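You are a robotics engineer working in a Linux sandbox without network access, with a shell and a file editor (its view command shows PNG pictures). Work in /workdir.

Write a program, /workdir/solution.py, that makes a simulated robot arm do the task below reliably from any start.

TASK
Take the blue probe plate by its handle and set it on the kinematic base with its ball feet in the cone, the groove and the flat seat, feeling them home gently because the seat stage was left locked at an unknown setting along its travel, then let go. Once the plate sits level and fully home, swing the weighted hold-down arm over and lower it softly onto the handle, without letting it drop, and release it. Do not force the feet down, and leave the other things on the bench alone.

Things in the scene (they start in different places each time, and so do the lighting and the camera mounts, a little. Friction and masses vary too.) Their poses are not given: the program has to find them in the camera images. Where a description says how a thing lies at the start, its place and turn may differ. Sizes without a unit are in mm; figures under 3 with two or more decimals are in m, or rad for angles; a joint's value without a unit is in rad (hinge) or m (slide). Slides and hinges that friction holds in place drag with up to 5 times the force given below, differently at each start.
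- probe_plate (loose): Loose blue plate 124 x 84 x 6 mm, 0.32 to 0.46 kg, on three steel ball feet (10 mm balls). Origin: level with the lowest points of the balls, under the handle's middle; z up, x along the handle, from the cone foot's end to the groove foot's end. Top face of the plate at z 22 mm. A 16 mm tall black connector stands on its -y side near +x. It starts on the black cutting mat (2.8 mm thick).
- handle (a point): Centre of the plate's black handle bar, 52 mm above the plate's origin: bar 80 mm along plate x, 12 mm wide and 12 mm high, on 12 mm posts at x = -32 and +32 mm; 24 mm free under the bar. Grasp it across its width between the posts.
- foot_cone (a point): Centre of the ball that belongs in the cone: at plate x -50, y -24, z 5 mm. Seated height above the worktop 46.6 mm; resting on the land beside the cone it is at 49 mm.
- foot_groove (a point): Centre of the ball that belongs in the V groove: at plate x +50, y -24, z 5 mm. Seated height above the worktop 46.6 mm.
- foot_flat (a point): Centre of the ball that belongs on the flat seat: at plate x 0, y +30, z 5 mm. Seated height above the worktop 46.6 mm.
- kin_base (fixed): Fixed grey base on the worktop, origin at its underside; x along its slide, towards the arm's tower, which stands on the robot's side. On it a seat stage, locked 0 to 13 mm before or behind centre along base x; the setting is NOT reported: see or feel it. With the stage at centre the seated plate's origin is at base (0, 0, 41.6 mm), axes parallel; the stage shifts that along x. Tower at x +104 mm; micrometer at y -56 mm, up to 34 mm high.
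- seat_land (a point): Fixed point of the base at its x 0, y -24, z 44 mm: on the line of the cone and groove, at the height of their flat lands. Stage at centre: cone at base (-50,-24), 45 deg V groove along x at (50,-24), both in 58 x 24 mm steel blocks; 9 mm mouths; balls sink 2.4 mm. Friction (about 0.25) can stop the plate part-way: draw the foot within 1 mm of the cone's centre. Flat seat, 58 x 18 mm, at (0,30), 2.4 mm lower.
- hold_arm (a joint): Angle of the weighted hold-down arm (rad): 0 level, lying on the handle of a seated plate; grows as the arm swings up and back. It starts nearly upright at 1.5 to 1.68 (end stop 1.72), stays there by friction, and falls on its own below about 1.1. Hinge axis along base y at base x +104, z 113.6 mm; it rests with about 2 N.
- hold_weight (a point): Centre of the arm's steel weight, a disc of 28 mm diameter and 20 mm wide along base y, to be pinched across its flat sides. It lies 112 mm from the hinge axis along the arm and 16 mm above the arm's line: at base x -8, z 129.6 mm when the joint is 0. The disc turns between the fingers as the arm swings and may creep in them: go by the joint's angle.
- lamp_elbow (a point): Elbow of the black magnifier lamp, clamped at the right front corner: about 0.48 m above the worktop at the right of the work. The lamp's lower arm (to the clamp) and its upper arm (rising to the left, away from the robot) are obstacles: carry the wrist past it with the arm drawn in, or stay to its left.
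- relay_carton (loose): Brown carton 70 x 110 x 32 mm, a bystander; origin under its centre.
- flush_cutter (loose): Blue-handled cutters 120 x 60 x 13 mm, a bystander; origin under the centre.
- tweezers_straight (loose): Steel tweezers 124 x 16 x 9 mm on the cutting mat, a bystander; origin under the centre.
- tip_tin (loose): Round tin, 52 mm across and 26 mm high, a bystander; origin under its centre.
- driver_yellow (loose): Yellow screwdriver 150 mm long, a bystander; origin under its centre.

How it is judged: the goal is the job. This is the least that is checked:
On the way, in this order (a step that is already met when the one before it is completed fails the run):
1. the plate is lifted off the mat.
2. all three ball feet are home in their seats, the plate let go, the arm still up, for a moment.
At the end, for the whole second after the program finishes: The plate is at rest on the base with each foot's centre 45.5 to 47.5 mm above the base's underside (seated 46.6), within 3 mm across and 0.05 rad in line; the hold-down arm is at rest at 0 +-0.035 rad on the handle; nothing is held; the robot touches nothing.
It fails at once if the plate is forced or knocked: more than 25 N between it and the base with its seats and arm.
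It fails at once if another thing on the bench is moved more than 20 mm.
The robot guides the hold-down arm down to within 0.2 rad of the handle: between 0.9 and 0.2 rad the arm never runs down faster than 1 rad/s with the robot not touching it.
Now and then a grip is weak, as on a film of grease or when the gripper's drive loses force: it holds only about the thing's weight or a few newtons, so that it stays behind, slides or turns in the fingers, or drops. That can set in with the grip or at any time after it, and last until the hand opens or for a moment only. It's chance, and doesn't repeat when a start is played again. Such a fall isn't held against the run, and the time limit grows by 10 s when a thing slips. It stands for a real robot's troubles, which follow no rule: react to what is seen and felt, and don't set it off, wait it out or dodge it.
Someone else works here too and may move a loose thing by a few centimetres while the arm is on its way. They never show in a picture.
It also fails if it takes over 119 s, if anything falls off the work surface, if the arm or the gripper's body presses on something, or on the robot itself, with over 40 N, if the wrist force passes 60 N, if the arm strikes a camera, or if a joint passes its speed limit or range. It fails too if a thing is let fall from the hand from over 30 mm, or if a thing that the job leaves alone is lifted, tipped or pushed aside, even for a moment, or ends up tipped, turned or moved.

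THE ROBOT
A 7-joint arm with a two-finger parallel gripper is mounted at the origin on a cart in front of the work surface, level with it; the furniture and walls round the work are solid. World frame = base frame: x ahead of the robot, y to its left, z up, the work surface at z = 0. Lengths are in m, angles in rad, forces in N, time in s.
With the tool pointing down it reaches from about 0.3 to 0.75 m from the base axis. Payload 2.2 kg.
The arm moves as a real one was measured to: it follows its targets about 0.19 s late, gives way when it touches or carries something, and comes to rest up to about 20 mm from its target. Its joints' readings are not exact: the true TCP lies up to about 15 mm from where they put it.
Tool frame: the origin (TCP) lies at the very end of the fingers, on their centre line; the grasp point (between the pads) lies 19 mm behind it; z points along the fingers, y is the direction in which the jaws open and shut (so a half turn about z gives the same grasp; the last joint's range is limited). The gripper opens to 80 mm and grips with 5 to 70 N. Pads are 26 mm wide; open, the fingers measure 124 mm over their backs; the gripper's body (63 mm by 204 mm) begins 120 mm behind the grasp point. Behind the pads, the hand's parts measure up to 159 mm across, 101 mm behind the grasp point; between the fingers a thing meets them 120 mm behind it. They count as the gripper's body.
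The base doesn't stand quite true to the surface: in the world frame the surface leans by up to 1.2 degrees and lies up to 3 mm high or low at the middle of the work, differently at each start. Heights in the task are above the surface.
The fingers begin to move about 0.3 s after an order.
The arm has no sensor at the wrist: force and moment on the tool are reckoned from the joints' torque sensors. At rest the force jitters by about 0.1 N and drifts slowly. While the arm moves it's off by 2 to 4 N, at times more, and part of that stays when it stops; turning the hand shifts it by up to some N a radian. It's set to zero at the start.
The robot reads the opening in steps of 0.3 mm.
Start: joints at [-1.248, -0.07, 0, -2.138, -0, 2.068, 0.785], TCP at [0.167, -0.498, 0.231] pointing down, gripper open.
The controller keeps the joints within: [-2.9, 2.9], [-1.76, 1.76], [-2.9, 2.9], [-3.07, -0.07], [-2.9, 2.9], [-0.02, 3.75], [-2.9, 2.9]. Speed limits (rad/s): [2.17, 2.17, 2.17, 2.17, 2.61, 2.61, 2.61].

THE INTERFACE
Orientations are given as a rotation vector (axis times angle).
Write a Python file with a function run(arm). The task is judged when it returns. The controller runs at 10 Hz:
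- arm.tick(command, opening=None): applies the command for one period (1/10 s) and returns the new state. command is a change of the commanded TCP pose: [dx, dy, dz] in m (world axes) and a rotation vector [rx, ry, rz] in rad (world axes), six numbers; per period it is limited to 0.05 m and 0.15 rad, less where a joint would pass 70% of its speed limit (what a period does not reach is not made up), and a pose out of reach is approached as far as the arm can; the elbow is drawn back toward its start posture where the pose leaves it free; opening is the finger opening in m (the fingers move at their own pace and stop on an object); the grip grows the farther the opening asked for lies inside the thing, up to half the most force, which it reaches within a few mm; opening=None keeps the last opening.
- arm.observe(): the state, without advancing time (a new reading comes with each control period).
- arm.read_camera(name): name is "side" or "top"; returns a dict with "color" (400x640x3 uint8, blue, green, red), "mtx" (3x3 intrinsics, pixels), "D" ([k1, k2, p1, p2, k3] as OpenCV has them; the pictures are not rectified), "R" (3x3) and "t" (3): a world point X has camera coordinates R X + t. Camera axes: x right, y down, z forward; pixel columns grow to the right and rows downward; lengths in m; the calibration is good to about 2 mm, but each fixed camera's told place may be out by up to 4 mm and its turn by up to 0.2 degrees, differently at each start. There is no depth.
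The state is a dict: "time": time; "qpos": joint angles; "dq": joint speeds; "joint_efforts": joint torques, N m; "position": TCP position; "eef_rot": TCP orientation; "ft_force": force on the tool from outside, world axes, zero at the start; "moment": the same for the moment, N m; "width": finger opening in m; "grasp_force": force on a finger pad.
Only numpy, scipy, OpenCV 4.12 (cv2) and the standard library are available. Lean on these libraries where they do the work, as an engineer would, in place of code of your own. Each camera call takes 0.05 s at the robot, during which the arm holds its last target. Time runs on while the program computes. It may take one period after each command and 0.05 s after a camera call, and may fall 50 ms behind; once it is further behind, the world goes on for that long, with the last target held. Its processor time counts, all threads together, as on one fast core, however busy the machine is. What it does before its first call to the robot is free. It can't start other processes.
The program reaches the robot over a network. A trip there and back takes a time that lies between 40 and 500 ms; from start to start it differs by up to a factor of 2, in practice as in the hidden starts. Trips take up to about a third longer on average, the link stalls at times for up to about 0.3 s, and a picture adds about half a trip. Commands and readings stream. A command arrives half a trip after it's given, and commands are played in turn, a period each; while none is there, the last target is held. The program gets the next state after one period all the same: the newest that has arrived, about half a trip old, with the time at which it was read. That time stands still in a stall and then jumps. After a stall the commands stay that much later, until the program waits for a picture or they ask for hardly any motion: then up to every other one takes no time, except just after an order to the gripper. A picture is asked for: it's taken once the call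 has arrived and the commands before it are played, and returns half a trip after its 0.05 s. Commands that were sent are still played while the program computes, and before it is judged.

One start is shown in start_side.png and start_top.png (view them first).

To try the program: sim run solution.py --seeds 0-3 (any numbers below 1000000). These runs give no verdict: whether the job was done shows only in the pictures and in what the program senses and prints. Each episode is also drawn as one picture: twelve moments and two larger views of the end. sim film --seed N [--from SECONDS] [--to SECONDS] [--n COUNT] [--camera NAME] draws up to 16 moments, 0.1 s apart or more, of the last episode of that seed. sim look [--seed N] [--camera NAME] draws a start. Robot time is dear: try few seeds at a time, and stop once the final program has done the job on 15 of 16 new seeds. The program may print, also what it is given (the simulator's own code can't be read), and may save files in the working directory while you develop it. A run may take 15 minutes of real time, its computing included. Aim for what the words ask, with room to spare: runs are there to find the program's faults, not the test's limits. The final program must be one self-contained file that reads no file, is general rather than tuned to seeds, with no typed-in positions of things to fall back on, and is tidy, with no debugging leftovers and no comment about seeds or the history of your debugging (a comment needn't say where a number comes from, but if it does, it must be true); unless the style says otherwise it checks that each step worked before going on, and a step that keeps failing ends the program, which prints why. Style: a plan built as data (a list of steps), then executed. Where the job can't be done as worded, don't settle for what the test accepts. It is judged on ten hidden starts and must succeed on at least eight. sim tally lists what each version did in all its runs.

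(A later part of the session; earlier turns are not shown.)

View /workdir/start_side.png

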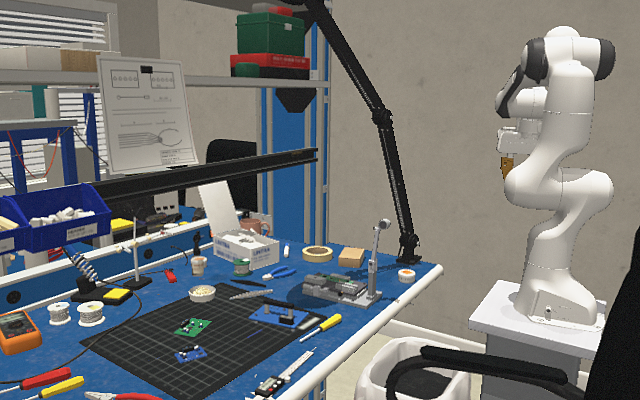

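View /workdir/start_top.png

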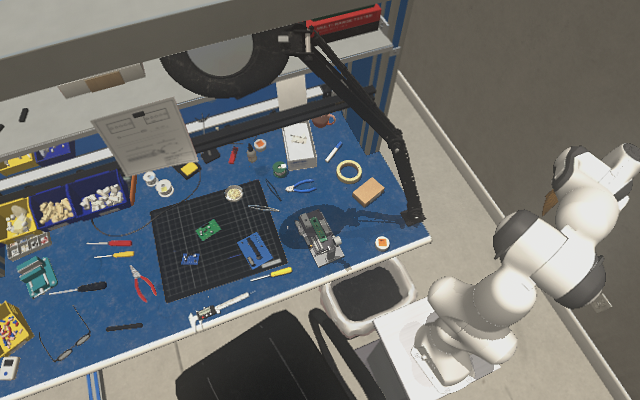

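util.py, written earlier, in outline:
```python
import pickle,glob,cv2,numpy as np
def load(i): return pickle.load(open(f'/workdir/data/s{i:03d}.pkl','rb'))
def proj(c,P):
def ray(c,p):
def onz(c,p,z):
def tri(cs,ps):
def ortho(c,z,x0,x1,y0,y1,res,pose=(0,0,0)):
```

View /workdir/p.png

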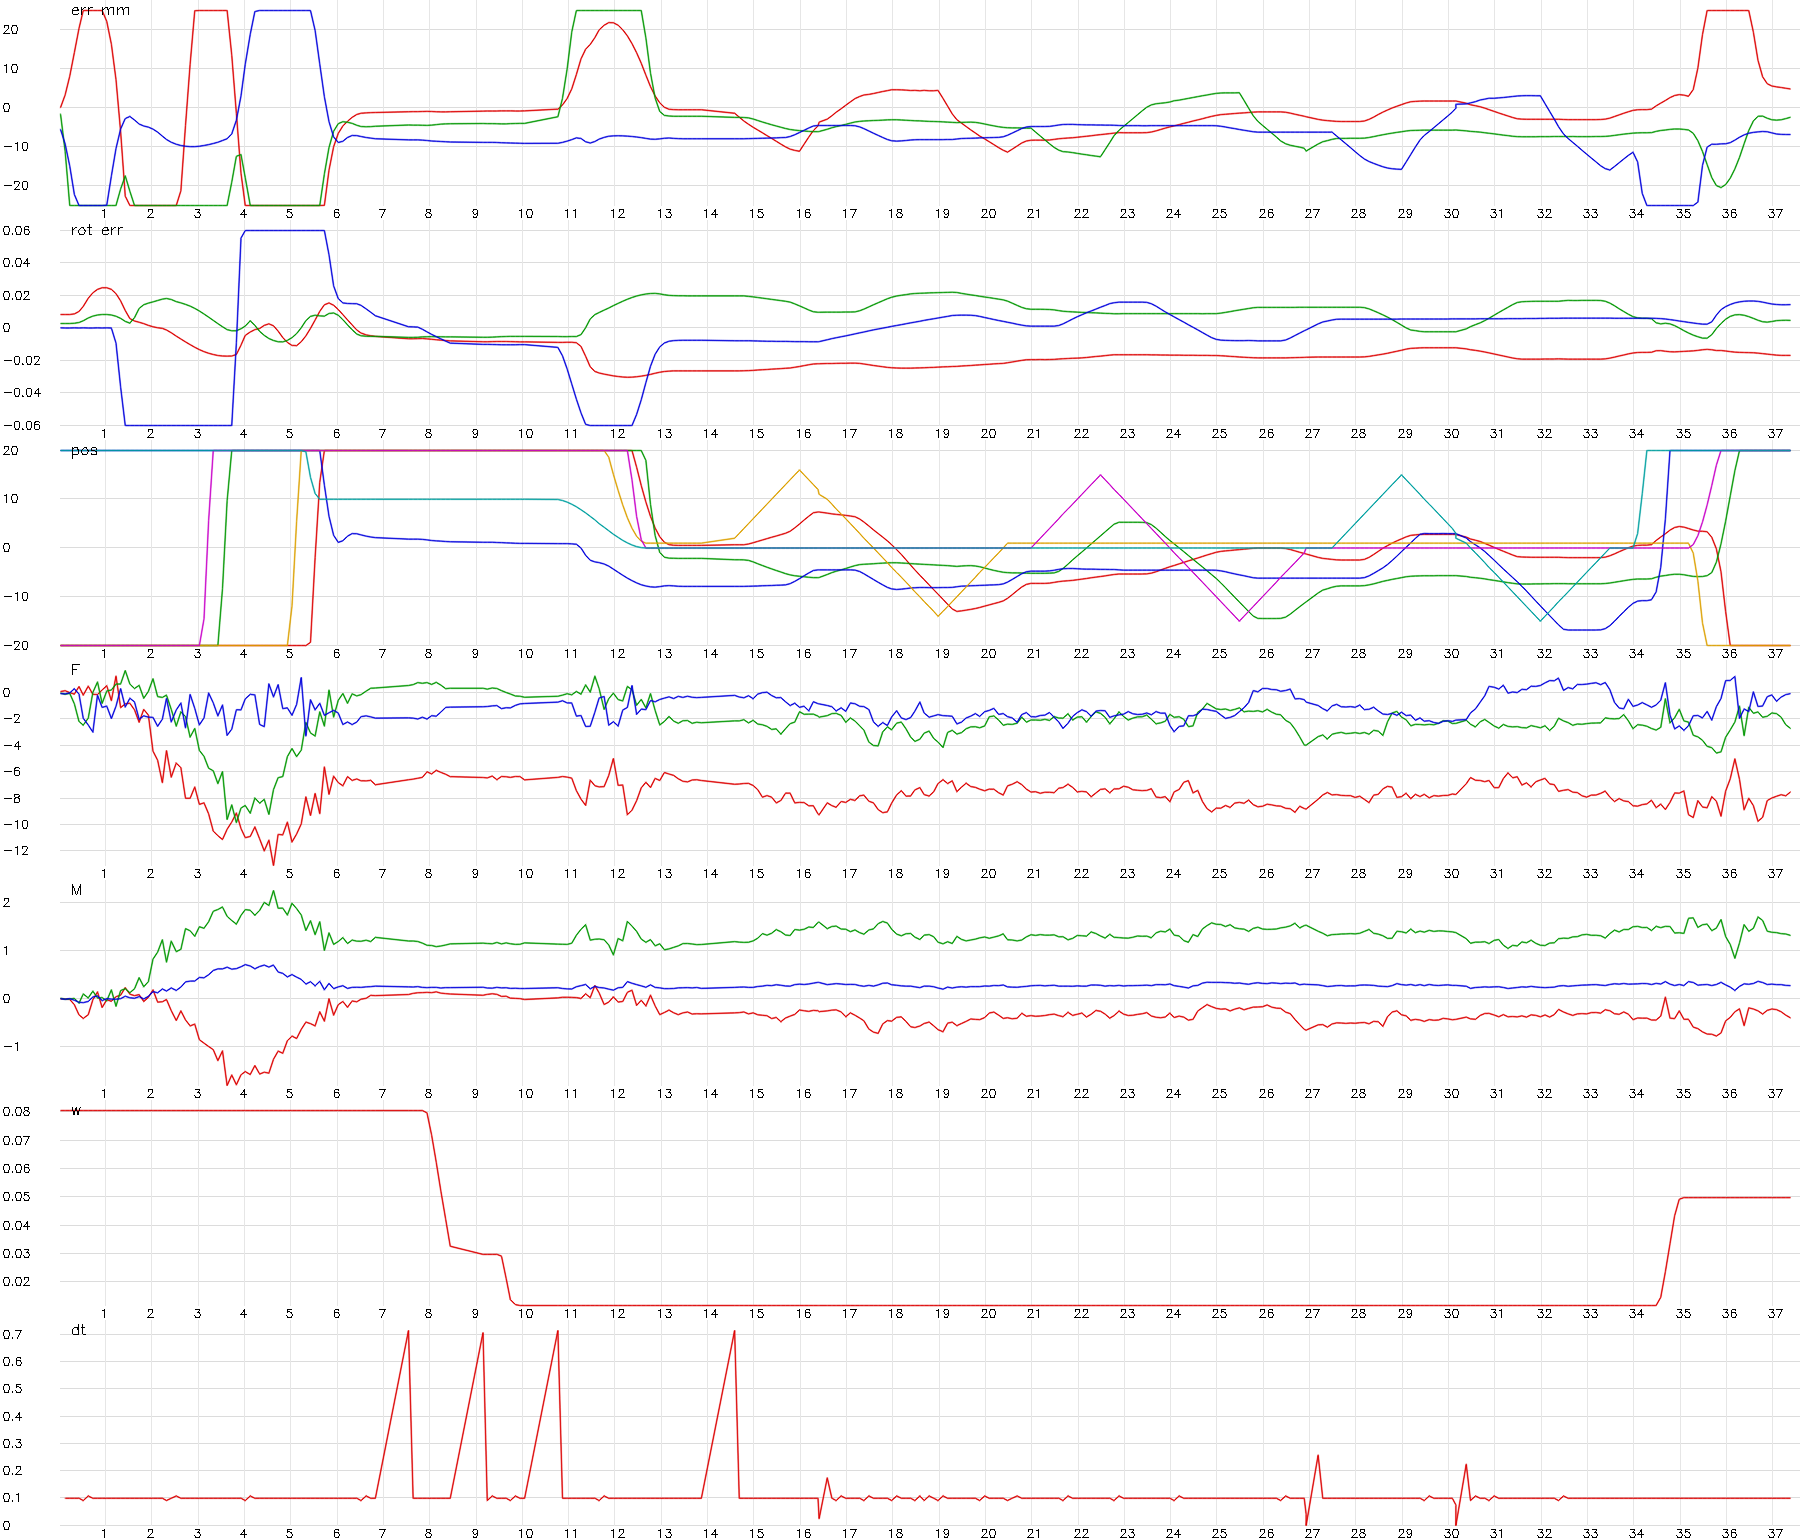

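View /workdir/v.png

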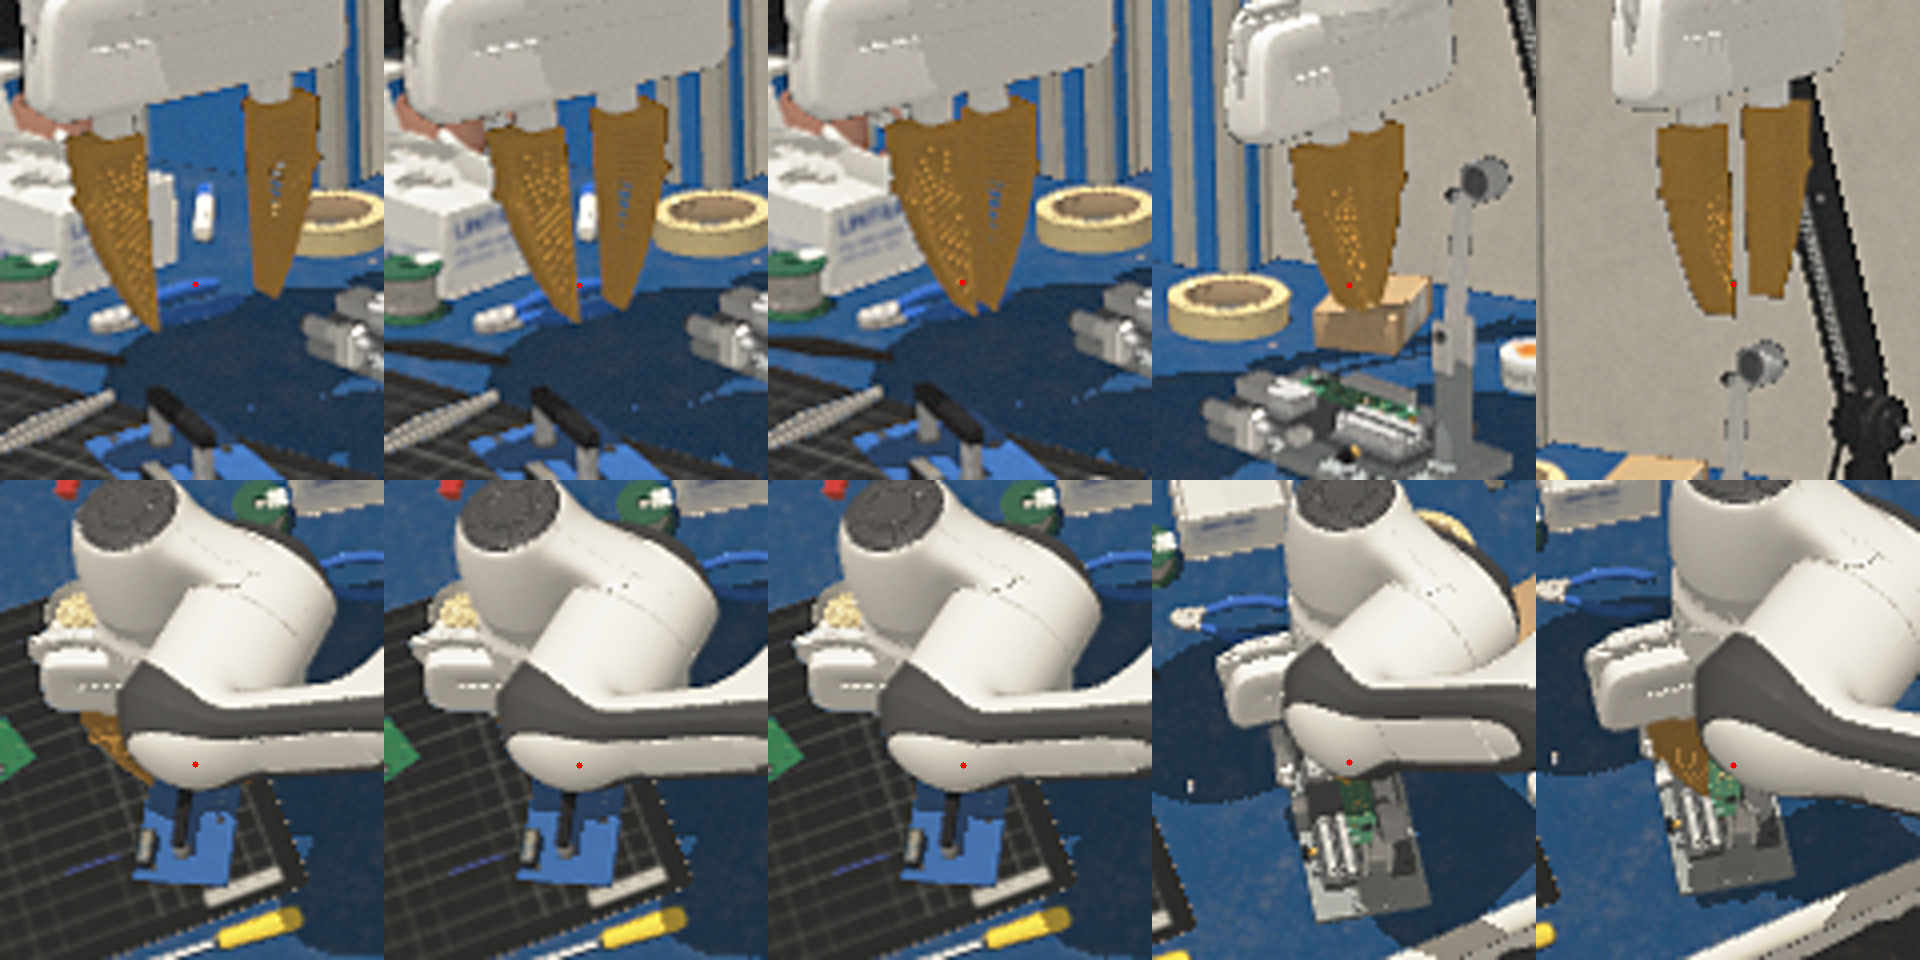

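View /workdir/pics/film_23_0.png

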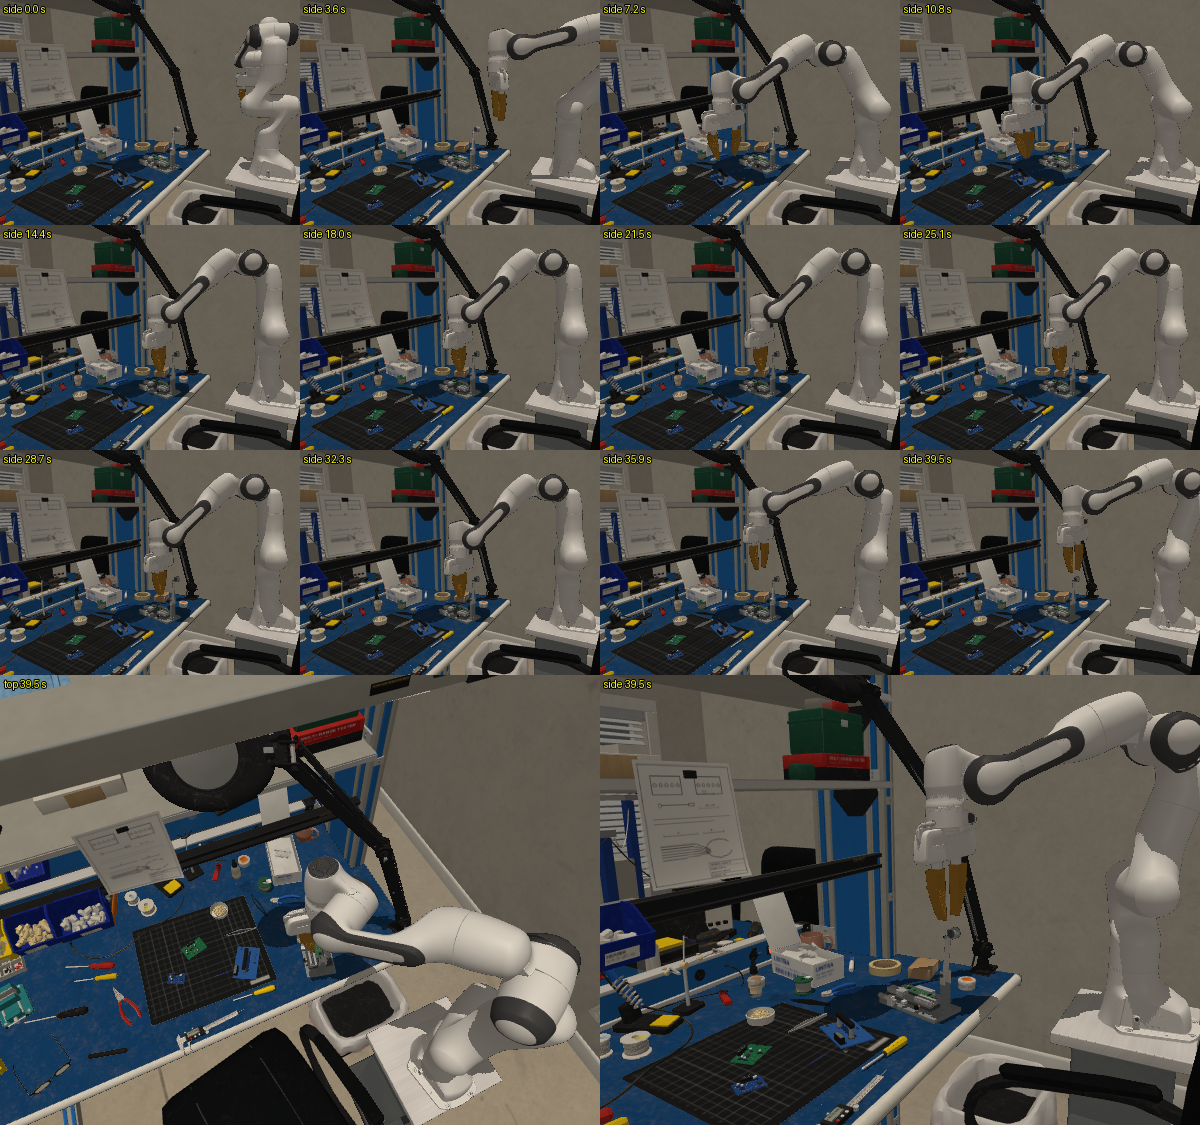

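```bash
cd /workdir; cat > m1.py <<'E'
from util import *
def green(im):
    f=im.astype(np.float32)+8; return (f[...,1]-np.maximum(f[...,0],f[...,2]))/f[...,1]
poses=[]
for i in range(20):
    c=load(i)['top']
    o=ortho(c,.036,.38,.64,.08,.33,.001)
    m=(green(o)>.15).astype(np.uint8); m=cv2.morphologyEx(m,cv2.MORPH_CLOSE,np.ones((9,9)))
    n,lab,st,ce=cv2.connectedComponentsWithStats(m);k=1+st[1:,4].argmax()
    (cx,cy),(w,h),a=cv2.minAreaRect(np.argwhere(lab==k)[:,::-1].astype(np.float32))
    if w<h:w,h,a=h,w,a-90
    poses.append([.38+cx*.001,.33-cy*.001,np.pi-np.radians(a)]); print(i,np.round(poses[-1],3),round(w,1),round(h,1))
poses=np.array(poses)
# ECC align on stage region
def view(i,p,z=.04,res=.001): return ortho(load(i)['top'],z,-.12,.14,-.08,.08,res,p)
def feat(o):
    g=np.log(o.astype(np.float32).mean(2)+20); return g-cv2.GaussianBlur(g,(0,0),10)+1.5*green(o)
mask=np.zeros((160,260),np.uint8);mask[40:120,35:190]=1
for it in range(3):
    ref=np.mean([feat(view(i,poses[i])) for i in range(20)],0)
    for i in range(20):
        W=np.eye(2,3,dtype=np.float32)
        _,W=cv2.findTransformECC(ref[40:120,35:190],feat(view(i,poses[i])),W+np.float32([[0,0,35],[0,0,40]]),cv2.MOTION_EUCLIDEAN)
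        u=W@[120-35,80-40,1]-[120,80];a=poses[i,2]
        poses[i,:2]+=np.array([[np.cos(a),-np.sin(a)],[np.sin(a),np.cos(a)]])@(u*[.001,-.001]);poses[i,2]-=np.arctan2(W[1,0],W[0,0])
np.save('p0.npy',poses)
def grid(im,res,x0,y1):
    for x in range(-120,141,20):
        u=int((x/1000-x0)/res);cv2.line(im,(u,0),(u,12),(0,255,255));cv2.putText(im,str(x),(u+2,22),0,.4,(0,255,255))
    for y in range(-80,81,20):
        v=int((y1-y/1000)/res);cv2.line(im,(0,v),(12,v),(0,255,255));cv2.putText(im,str(y),(14,v),0,.4,(0,255,255))
    return im
ims=[grid(np.mean([view(i,poses[i],.04,.0002) for i in range(20)],0).astype(np.uint8),.0002,-.12,.08)]
cv2.imwrite('v.png',ims[0])
c=load(11);a=c['top']['color'][205:275,290:350];b=c['side']['color'][205:315,290:390]
cv2.imwrite('v2.png',np.hstack([cv2.resize(a,(943,1100),interpolation=0),cv2.resize(b,(1000,1100),interpolation=0)]))
E
python3 m1.py
```

View /workdir/v.png

View /workdir/v2.png

```text
0 [0.499 0.174 2.903] 104.2 29.6
1 [0.515 0.259 3.387] 105.7 30.8
2 [0.553 0.23  2.926] 105.2 29.8
3 [0.536 0.19  3.203] 106.9 29.8
4 [0.562 0.17  2.911] 106.3 30.0
5 [0.589 0.179 3.028] 103.5 30.0
6 [0.556 0.208 3.056] 98.2 27.1
7 [0.536 0.215 3.017] 107.3 29.3
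8 [0.516 0.218 3.277] 107.6 30.2
9 [0.548 0.227 3.283] 103.8 29.4
10 [0.53  0.193 2.956] 102.4 28.7
11 [0.539 0.2   2.916] 104.6 28.7
12 [0.557 0.269 2.995] 106.5 30.1
13 [0.555 0.214 3.009] 104.5 28.3
14 [0.588 0.248 3.331] 105.7 29.3
15 [0.564 0.178 2.902] 102.6 28.1
16 [0.562 0.188 3.068] 107.1 30.6
17 [0.563 0.177 3.078] 107.7 28.6
18 [0.493 0.193 2.918] 107.2 29.7
19 [0.474 0.271 2.92 ] 105.3 28.0
```

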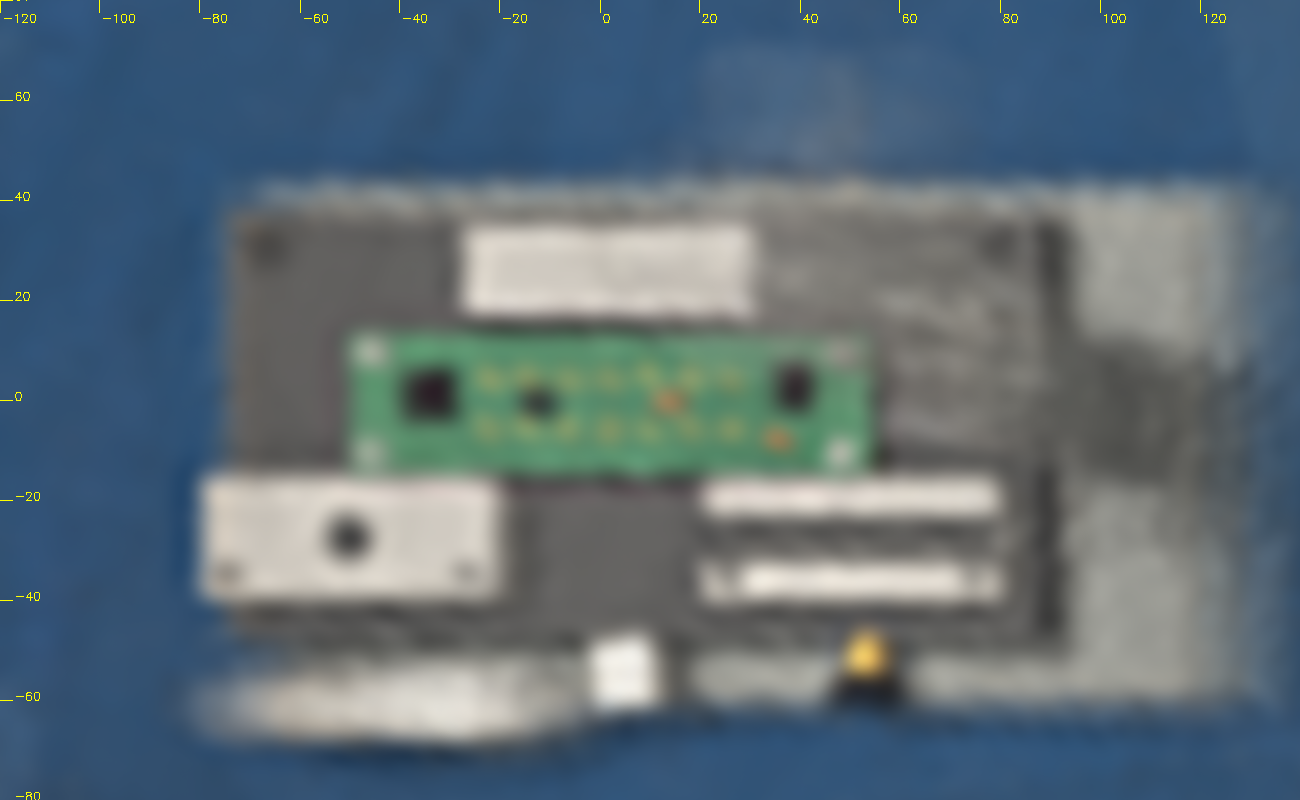

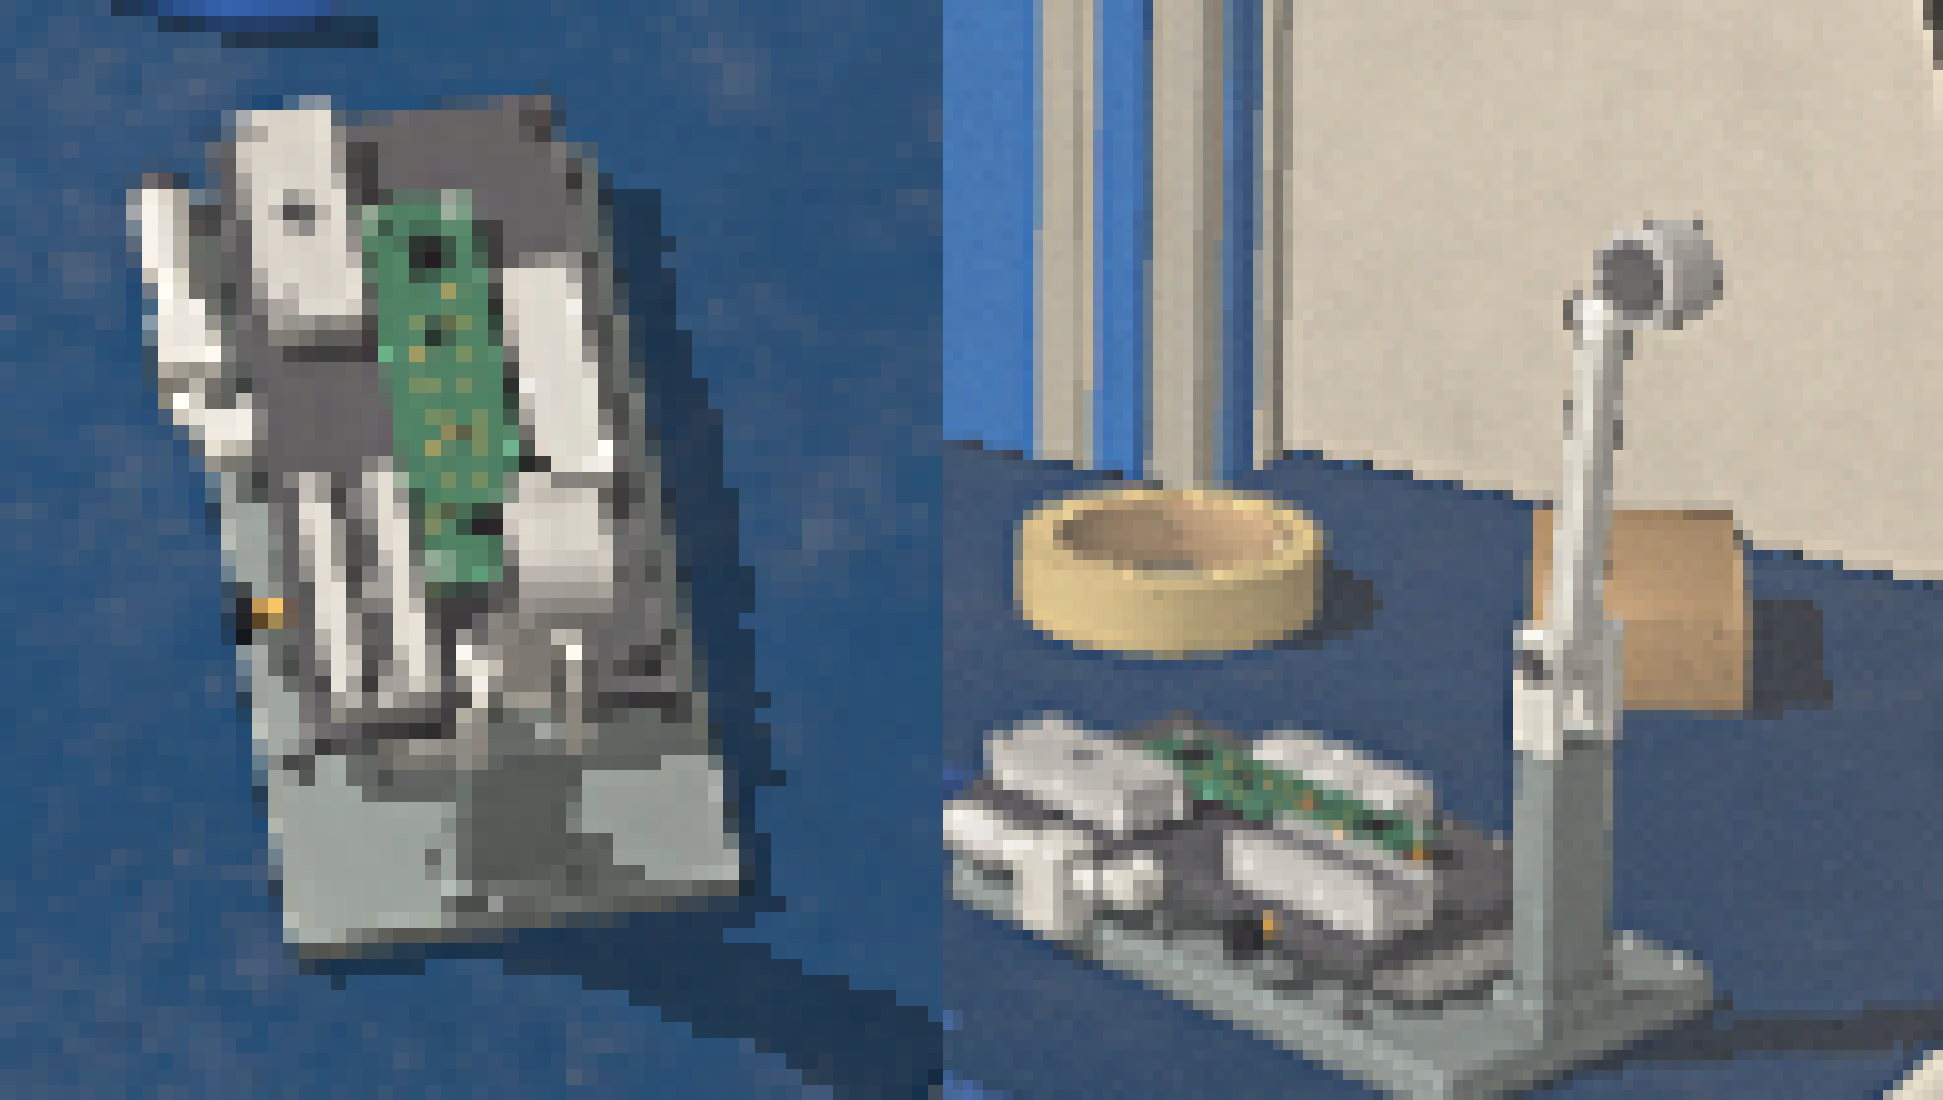

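```bash
cd /workdir; cat > vis.py <<'E'
import cv2
import numpy as np
from scipy.spatial.transform import Rotation

cv2.setNumThreads(1)
MM = 1e-3


def pose(position=(0, 0, 0), turn=(0, 0, 0)):
    """4x4 transform from a position and a rotation vector."""
    T = np.eye(4)
    T[:3, :3] = cv2.Rodrigues(np.array(turn, float))[0]
    T[:3, 3] = position
    return T


def apply(T, points):
    return np.asarray(points, float) @ T[:3, :3].T + T[:3, 3]


def nudged(T, delta):
    """T shifted by delta[:3] and turned about its own origin by delta[3:6], in world axes."""
    moved = pose(T[:3, 3] + delta[:3], delta[3:6])
    moved[:3, :3] = moved[:3, :3] @ T[:3, :3]
    return moved


def heading(T):
    return np.arctan2(T[1, 0], T[0, 0])


PAINT = {"cast": (135, 142, 138), "stage": (95, 95, 98), "steel": (200, 205, 210), "board": (100, 135, 75),
         "black": (32, 32, 34), "blue": (175, 105, 55), "finger": (28, 85, 125), "alloy": (175, 178, 180),
         "cap": (100, 100, 102), "post": (130, 135, 140)}
SHADES = 4


def box(paint, x0, x1, y0, y1, z0, z1):
    ring = [(x0, y0), (x1, y0), (x1, y1), (x0, y1)]
    return paint, [(x, y, z0) for x, y in ring], [(x, y, z1) for x, y in ring]


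def rod(paint, start, end, radius):
    axis = np.argmax(np.abs(np.subtract(end, start)))
    angles = np.arange(12) * np.pi / 6
    ring = radius * np.roll(np.c_[0 * angles, np.cos(angles), np.sin(angles)], axis, axis=1)
    return paint, start + ring, end + ring


class Shape:
    """Convex prisms, listed from back to front as the cameras see them."""

    def __init__(self, *prisms):
        points, self.faces, normals, self.tones = [], [], [], []
        for paint, bottom, top in prisms:
            n, first = len(bottom), len(points)
            corners = np.vstack([bottom, top]) * MM
            points += list(corners)
            sides = [[i, (i + 1) % n, n + (i + 1) % n, n + i] for i in range(n)]
            for face in sides + [list(range(n)), list(range(n, 2 * n))]:
                a, b, c = corners[face[:3]]
                normal = np.cross(b - a, c - b)
                normal *= np.sign(normal @ (a - corners.mean(0))) / np.linalg.norm(normal)
                self.faces.append(first + np.array(face))
                normals.append(normal)
                self.tones.append(list(PAINT).index(paint) * 3 + int(np.argmax(np.abs(normal))))
        self.points, self.normals = np.array(points), np.array(normals)
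        self.offsets = np.sum(self.normals * self.points[[face[0] for face in self.faces]], axis=1)


TONES = np.array([np.multiply(colour, shade) for colour in PAINT.values() for shade in (0.7, 0.7, 1)], np.float32)
FINE = 4


class View:
    def __init__(self, shot, shift=(0, 0)):
        self.image = shot["color"].astype(np.float32)
        self.K, self.D, self.R, self.t = (np.asarray(shot[key], float) for key in ("mtx", "D", "R", "t"))
        self.eye = -self.R.T @ self.t
        self.shift = np.array(shift, float)
        self.clear = np.ones(self.image.shape[:2], np.uint8)

    def project(self, points):
        local = np.asarray(points, float).reshape(-1, 3) @ self.R.T + self.t
        return cv2.projectPoints(local, np.zeros(3), np.zeros(3), self.K, self.D)[0][:, 0] + self.shift

    def lift(self, pixel, height):
        x, y = cv2.undistortPoints(np.array([[pixel - self.shift]], float), self.K, self.D).ravel()
        ray = self.R.T @ (x, y, 1)
        return self.eye + ray * (height - self.eye[2]) / ray[2]

    def window(self, parts, margin):
        pixels = self.project(np.vstack([apply(T, shape.points) for shape, T in parts]))
        size = self.image.shape[1::-1]
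        low = np.clip(pixels.min(0) - margin, 0, np.subtract(size, 8)).astype(int)
        high = np.clip(pixels.max(0) + margin, low + 8, size).astype(int)
        return np.s_[low[1]:high[1], low[0]:high[0]]

    def draw(self, parts, window):
        rows, cols = window
        labels = np.zeros(((rows.stop - rows.start) * FINE, (cols.stop - cols.start) * FINE), np.uint8)
        for shape, T in parts:
            pixels = (self.project(apply(T, shape.points)) - (cols.start, rows.start) + 0.5) * FINE - 0.5
            pixels = np.round(pixels * 16).astype(np.int32)
            eye = (self.eye - T[:3, 3]) @ T[:3, :3]
            for i in np.flatnonzero(shape.normals @ eye > shape.offsets):
                cv2.fillConvexPoly(labels, pixels[shape.faces[i]], shape.tones[i] + 1, cv2.LINE_8, 4)
        return labels


def blur(image, sigma):
    return cv2.GaussianBlur(image, (0, 0), sigma)


def paint(labels, tones, backdrop):
    table = np.zeros((256, 4), np.float32)
    table[1:len(tones) + 1] = np.c_[tones, np.ones(len(tones))]
    drawn = cv2.resize(table.take(labels, axis=0), None, fx=1 / FINE, fy=1 / FINE, interpolation=cv2.INTER_AREA)
    return drawn[..., :3] + (1 - drawn[..., 3:]) * backdrop, drawn[..., 3]


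COLOUR_AXES = np.float32([[1 / 3, 1 / 3, 1 / 3], [0.9, 0, -0.9], [-0.7, 1.4, -0.7]])


def detail(image, scale):
    """Band-passed log brightness and hue: the same in light and in shadow."""
    logs = cv2.transform(np.log(image + 25), COLOUR_AXES)
    return blur(logs, 0.7 * scale) - blur(logs, 1.6 * scale)


class Comparison:
    def __init__(self, view, parts, scale):
        self.view, self.scale = view, scale
        self.window = view.window(parts, 4 + 2 * scale)
        image, clear = view.image[self.window], view.clear[self.window]
        labels = view.draw(parts, self.window)
        h, w = clear.shape
        cell = (np.arange(h * FINE)[:, None] // FINE * w + np.arange(w * FINE) // FINE) * (len(TONES) + 1)
        shares = np.bincount((cell + labels).ravel(), minlength=h * w * (len(TONES) + 1))
        shares = shares.reshape(h, w, -1)[..., 1:].astype(np.float32) / FINE ** 2
        cover = shares.sum(2)
        distance = cv2.distanceTransform(np.uint8(cover < 0.1), cv2.DIST_L2, 3)
        outside = np.float32((distance > 0.9 * scale + 0.3) & (clear > 0))[..., None]
        spread = (blur(image * outside, scale) + 1e-3 * blur(image * outside, 4 * scale) + 1e-5)
        total = (blur(outside, scale) + 1e-3 * blur(outside, 4 * scale) + 1e-7)[..., None]
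        self.backdrop = np.where(outside > 0, image, spread / total)
        inside = (cover > 0.6) & (clear > 0)
        A, b = shares[inside], (image - (1 - cover[..., None]) * self.backdrop)[inside]
        usual = TONES * (b.sum() + 1) / ((A @ TONES).sum() + 1)
        self.tones = np.clip(usual + np.linalg.solve(A.T @ A + 0.7 * np.eye(len(TONES)), A.T @ (b - A @ usual)), 0, 255)
        self.used = (distance < 1.5 * scale + 0.5) & (cv2.erode(clear, None) > 0)
        self.seen = detail(image, scale)[self.used]

    def predict(self, parts):
        drawn, _ = paint(self.view.draw(parts, self.window), self.tones, self.backdrop)
        return detail(drawn, self.scale)[self.used]
E
cat > m2.py <<'E'
from util import *
from vis import *
D=dict(bx0=-85,bx1=122,by=50,bz=10, sx=80,sy=42,sz0=22,sz=32, lx=75,ly=36, px=52,py0=-10,py1=18,pz=37,pz0=35,
 c1x=-35,c1y=5,c1=5,c2x=37,c2y=7,c2=4, tx=10,ty=11,tz=92, kx=9,ky=14,kz=122, mx0=-80,mx1=-35,mz=25,mr=8, nx0=-45,nx1=-30,nz=34,ny=8, qx0=-6,qx1=7,qz=30,
 aw=5,ah=5,al=108,cr=9.5,gz=41)
def shapes(D):
    globals().update(D)
    under=Shape(box('cast',bx0,bx1,-by,by,0,bz),box('stage',-lx,lx,-ly,ly,bz,sz0))
    stage=Shape(box('stage',-sx,sx,-sy,sy,sz0,sz),box('steel',-29,29,21,39,sz,41.6),box('board',-px,px,py0,py1,pz0,pz),
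      box('black',c1x-c1,c1x+c1,c1y-c1,c1y+c1,pz,pz+1.5),box('black',c2x-c2,c2x+c2,c2y-c2,c2y+c2,pz,pz+1.5),
      box('steel',-79,-21,-36,-12,sz,44),rod('cap',(-50,-24,43.9),(-50,-24,44),4.2),
      box('steel',21,79,-36,-12,sz,44),box('cap',21,79,-28.5,-19.5,43.9,44))
    front=Shape(rod('steel',(mx0,-56,mz),(mx1,-56,mz),mr),box('steel',nx0,nx1,-56-ny,-56+ny,bz,nz),
      box('cast',104-tx,104+tx,-ty,ty,bz,tz),box('alloy',104-kx,104+kx,-ky,ky,tz,kz))
    arm=Shape(box('alloy',-al,-8,-aw,aw,-ah,ah),rod('alloy',(-112,-10,16),(-112,10,16),14),rod('cap',(-112,-10.2,16),(-112,-10,16),cr))
    return under,stage,front,arm
def parts(S,T,s,a):
    return [(S[0],T),(S[1],T@pose((s,0,0))),(S[2],T),(S[3],T@pose((.104,0,.1136),(0,a,0)))]
def fit(views,scene,spread,steps,scales,x=None):
    x=np.zeros(len(spread)) if x is None else x.copy()
    for scale in scales:
        H=np.diag(1/spread**2);g=-H@x;agree=[]
        for i,v in enumerate(views):
            c=Comparison(v,scene(x,i),scale);p0=c.predict(scene(x,i));r=c.seen-p0
            J=np.stack([(c.predict(scene(x+d,i))-c.predict(scene(x-d,i)))/(2*d.sum()) for d in np.diag(steps*scale)],-1)
            w=1/(1+(r**2).sum(1)/.07**2)/(.07*scale)**2
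            Jw=(J*w[:,None,None]).reshape(-1,len(x));H=H+Jw.T@J.reshape(-1,len(x));g=g+Jw.T@r.ravel()
            agree.append((c.seen*p0).sum()/np.sqrt((c.seen**2).sum()*(p0**2).sum()))
        x=x+np.linalg.solve(H,g)
    return x,agree,np.sqrt(np.diag(np.linalg.inv(H)))
spread=np.array([.03,.03,.003,.012,.012,.2,.01,.08,1.3,1.3,1.1,1.1]);steps=np.array([.001]*3+[.01]*3+[.001,.01]+[.35]*4)
def mk(i,S,p0):
    d=load(i);views=[View(d['side']),View(d['top'])]
    T0=pose((p0[0],p0[1],0),(0,0,p0[2]))@pose((0,-.004,0))
    def scene(x,k):
        views[k].shift=x[8+2*k:10+2*k];return parts(S[0],nudged(T0,x),x[6],1.59+x[7])
    return views,scene
def show(v,P,k=6):
    c=Comparison(v,P,1);a=paint(v.draw(P,c.window),c.tones,c.backdrop)[0];b=v.image[c.window]
    f=lambda im:cv2.resize(np.uint8(np.clip(im,0,255)),None,fx=k,fy=k,interpolation=cv2.INTER_CUBIC)
    return np.hstack([f(b),f(blur(a,.4))])
def sheet(ims,n,fn='v.png'):
    h=max(i.shape[0] for i in ims);w=max(i.shape[1] for i in ims)
    ims=[cv2.copyMakeBorder(i,0,h-i.shape[0],0,w-i.shape[1],0) for i in ims];ims+=[ims[0]*0]*(-len(ims)%n)
    cv2.imwrite(fn,np.vstack([np.hstack(ims[i:i+n]) for i in range(0,len(ims),n)]))
if __name__=='__main__':
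    import time
    P0=np.load('p0.npy');S=[shapes(D)];X=[];ims=[]
    for i in range(20):
        views,scene=mk(i,S,P0[i]);t=time.time()
        x,ag,sd=fit(views,scene,spread,steps,[3,3,3,2,2,2,1.4,1.4,1,1,1]);X.append(x)
        print(i,(x*([1e3]*8+[1]*4)).round(1),np.round(ag,2),round(time.time()-t,2))
        if i in(1,2,11):ims+=[show(views[k],scene(x,k),5) for k in(0,1)]
    np.save('X.npy',X);sheet(ims,2)
E
OMP_NUM_THREADS=1 python3 m2.py
```

View /workdir/v.png

```text
0 [ 4.300e+00 -2.600e+00 -2.300e+00  3.000e-01  1.090e+01 -1.200e+00
  9.000e+00  1.085e+02  1.000e-01  1.500e+00 -3.000e-01 -9.000e-01] [0.68 0.64] 0.46
1 [-2.3 -5.3 -1.  -7.2  3.8  1.7 -1.6 -8.8  0.1 -0.9 -1.2  0.4] [0.63 0.74] 0.5
2 [ 5.6  1.3 -4.1 12.4 -6.8 16.5  5.6 65.2  0.2  0.5  0.4 -0.4] [0.69 0.69] 0.46
3 [ -5.8   1.3  -0.3  -5.3 -25.9   6.4  -5.8  24.1   0.6  -0.3   0.2  -0.3] [0.69 0.75] 0.46
4 [  8.7  -6.6   0.2 -11.3  16.1   0.5   8.1  11.7  -1.6   1.1  -0.7   1. ] [0.67 0.71] 0.43
5 [-6.  -3.3 -3.4  5.8  1.6  5.3 -4.7 44.  -1.5 -0.3 -1.1 -0.1] [0.63 0.73] 0.44
6 [  5.8  -0.3   1.6  -2.1  13.6 -15.4  13.   31.3  -0.2  -0.3  -0.3  -0.7] [0.73 0.75] 0.45
7 [-3.300e+00  1.900e+00  2.000e-01  6.500e+00 -1.200e+01  1.480e+01
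 -2.000e-01  1.006e+02  7.000e-01 -3.000e-01 -1.000e-01 -9.000e-01] [0.7  0.68] 0.46
8 [ 9.3 -4.5 -2.4 -9.7  8.2 -5.4 10.5 -7.1  0.1 -1.6 -1.2  0.5] [0.71 0.76] 0.47
9 [  1.7   1.   -6.8 -13.7  11.6   0.9   6.6  80.1  -1.1   1.1  -0.1  -1.6] [0.72 0.73] 0.47
10 [  5.1  -3.6   2.   -0.   18.4   4.9   5.9 -23.2  -0.4   2.1  -0.6   0.6] [0.68 0.72] 0.44
11 [  4.8  -0.7  -2.7  -9.8  -5.    7.   -5.5 104.1  -1.4  -0.4   0.6   2. ] [0.67 0.75] 0.43
12 [  2.3  -4.2  -4.9 -14.7 -10.3  18.    0.7 -15.   -0.3  -1.   -0.7   0.1] [0.63 0.68] 0.45
13 [-1.510e+01  1.000e-01  1.400e+00 -5.500e+00  1.230e+01  7.100e+00
 -7.000e+00  1.081e+02 -3.000e-01  6.000e-01 -1.000e+00 -1.500e+00] [0.69 0.74] 0.46
14 [  4.   -0.   -0.6 -12.2 -15.7   4.8   5.    4.9  -0.   -0.3  -0.1  -0. ] [0.75 0.75] 0.46
15 [ 9.3  1.4  1.5  1.5 -0.8  7.6  8.  -3.1  2.3  1.8  1.   0.5] [0.7  0.72] 0.43
16 [  8.7  -1.2   3.2 -18.   -0.9   2.9   5.9 -51.1   0.7   0.2   0.3   1.2] [0.73 0.72] 0.44
17 [-10.8  -5.9  -0.3   6.1   0.3  -3.1  -4.6  13.3  -2.4  -1.4  -2.2  -0.5] [0.72 0.75] 0.44
18 [  9.2  -4.1  -0.6  -3.4 -10.7  -3.   13.6  37.1  -0.4  -0.3  -0.5  -0.1] [0.71 0.68] 0.44
19 [ -2.6  -4.4  -0.2   1.7 -12.1   5.8  -4.4  63.1  -0.5   0.4  -1.1   1.2] [0.71 0.75] 0.46
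```

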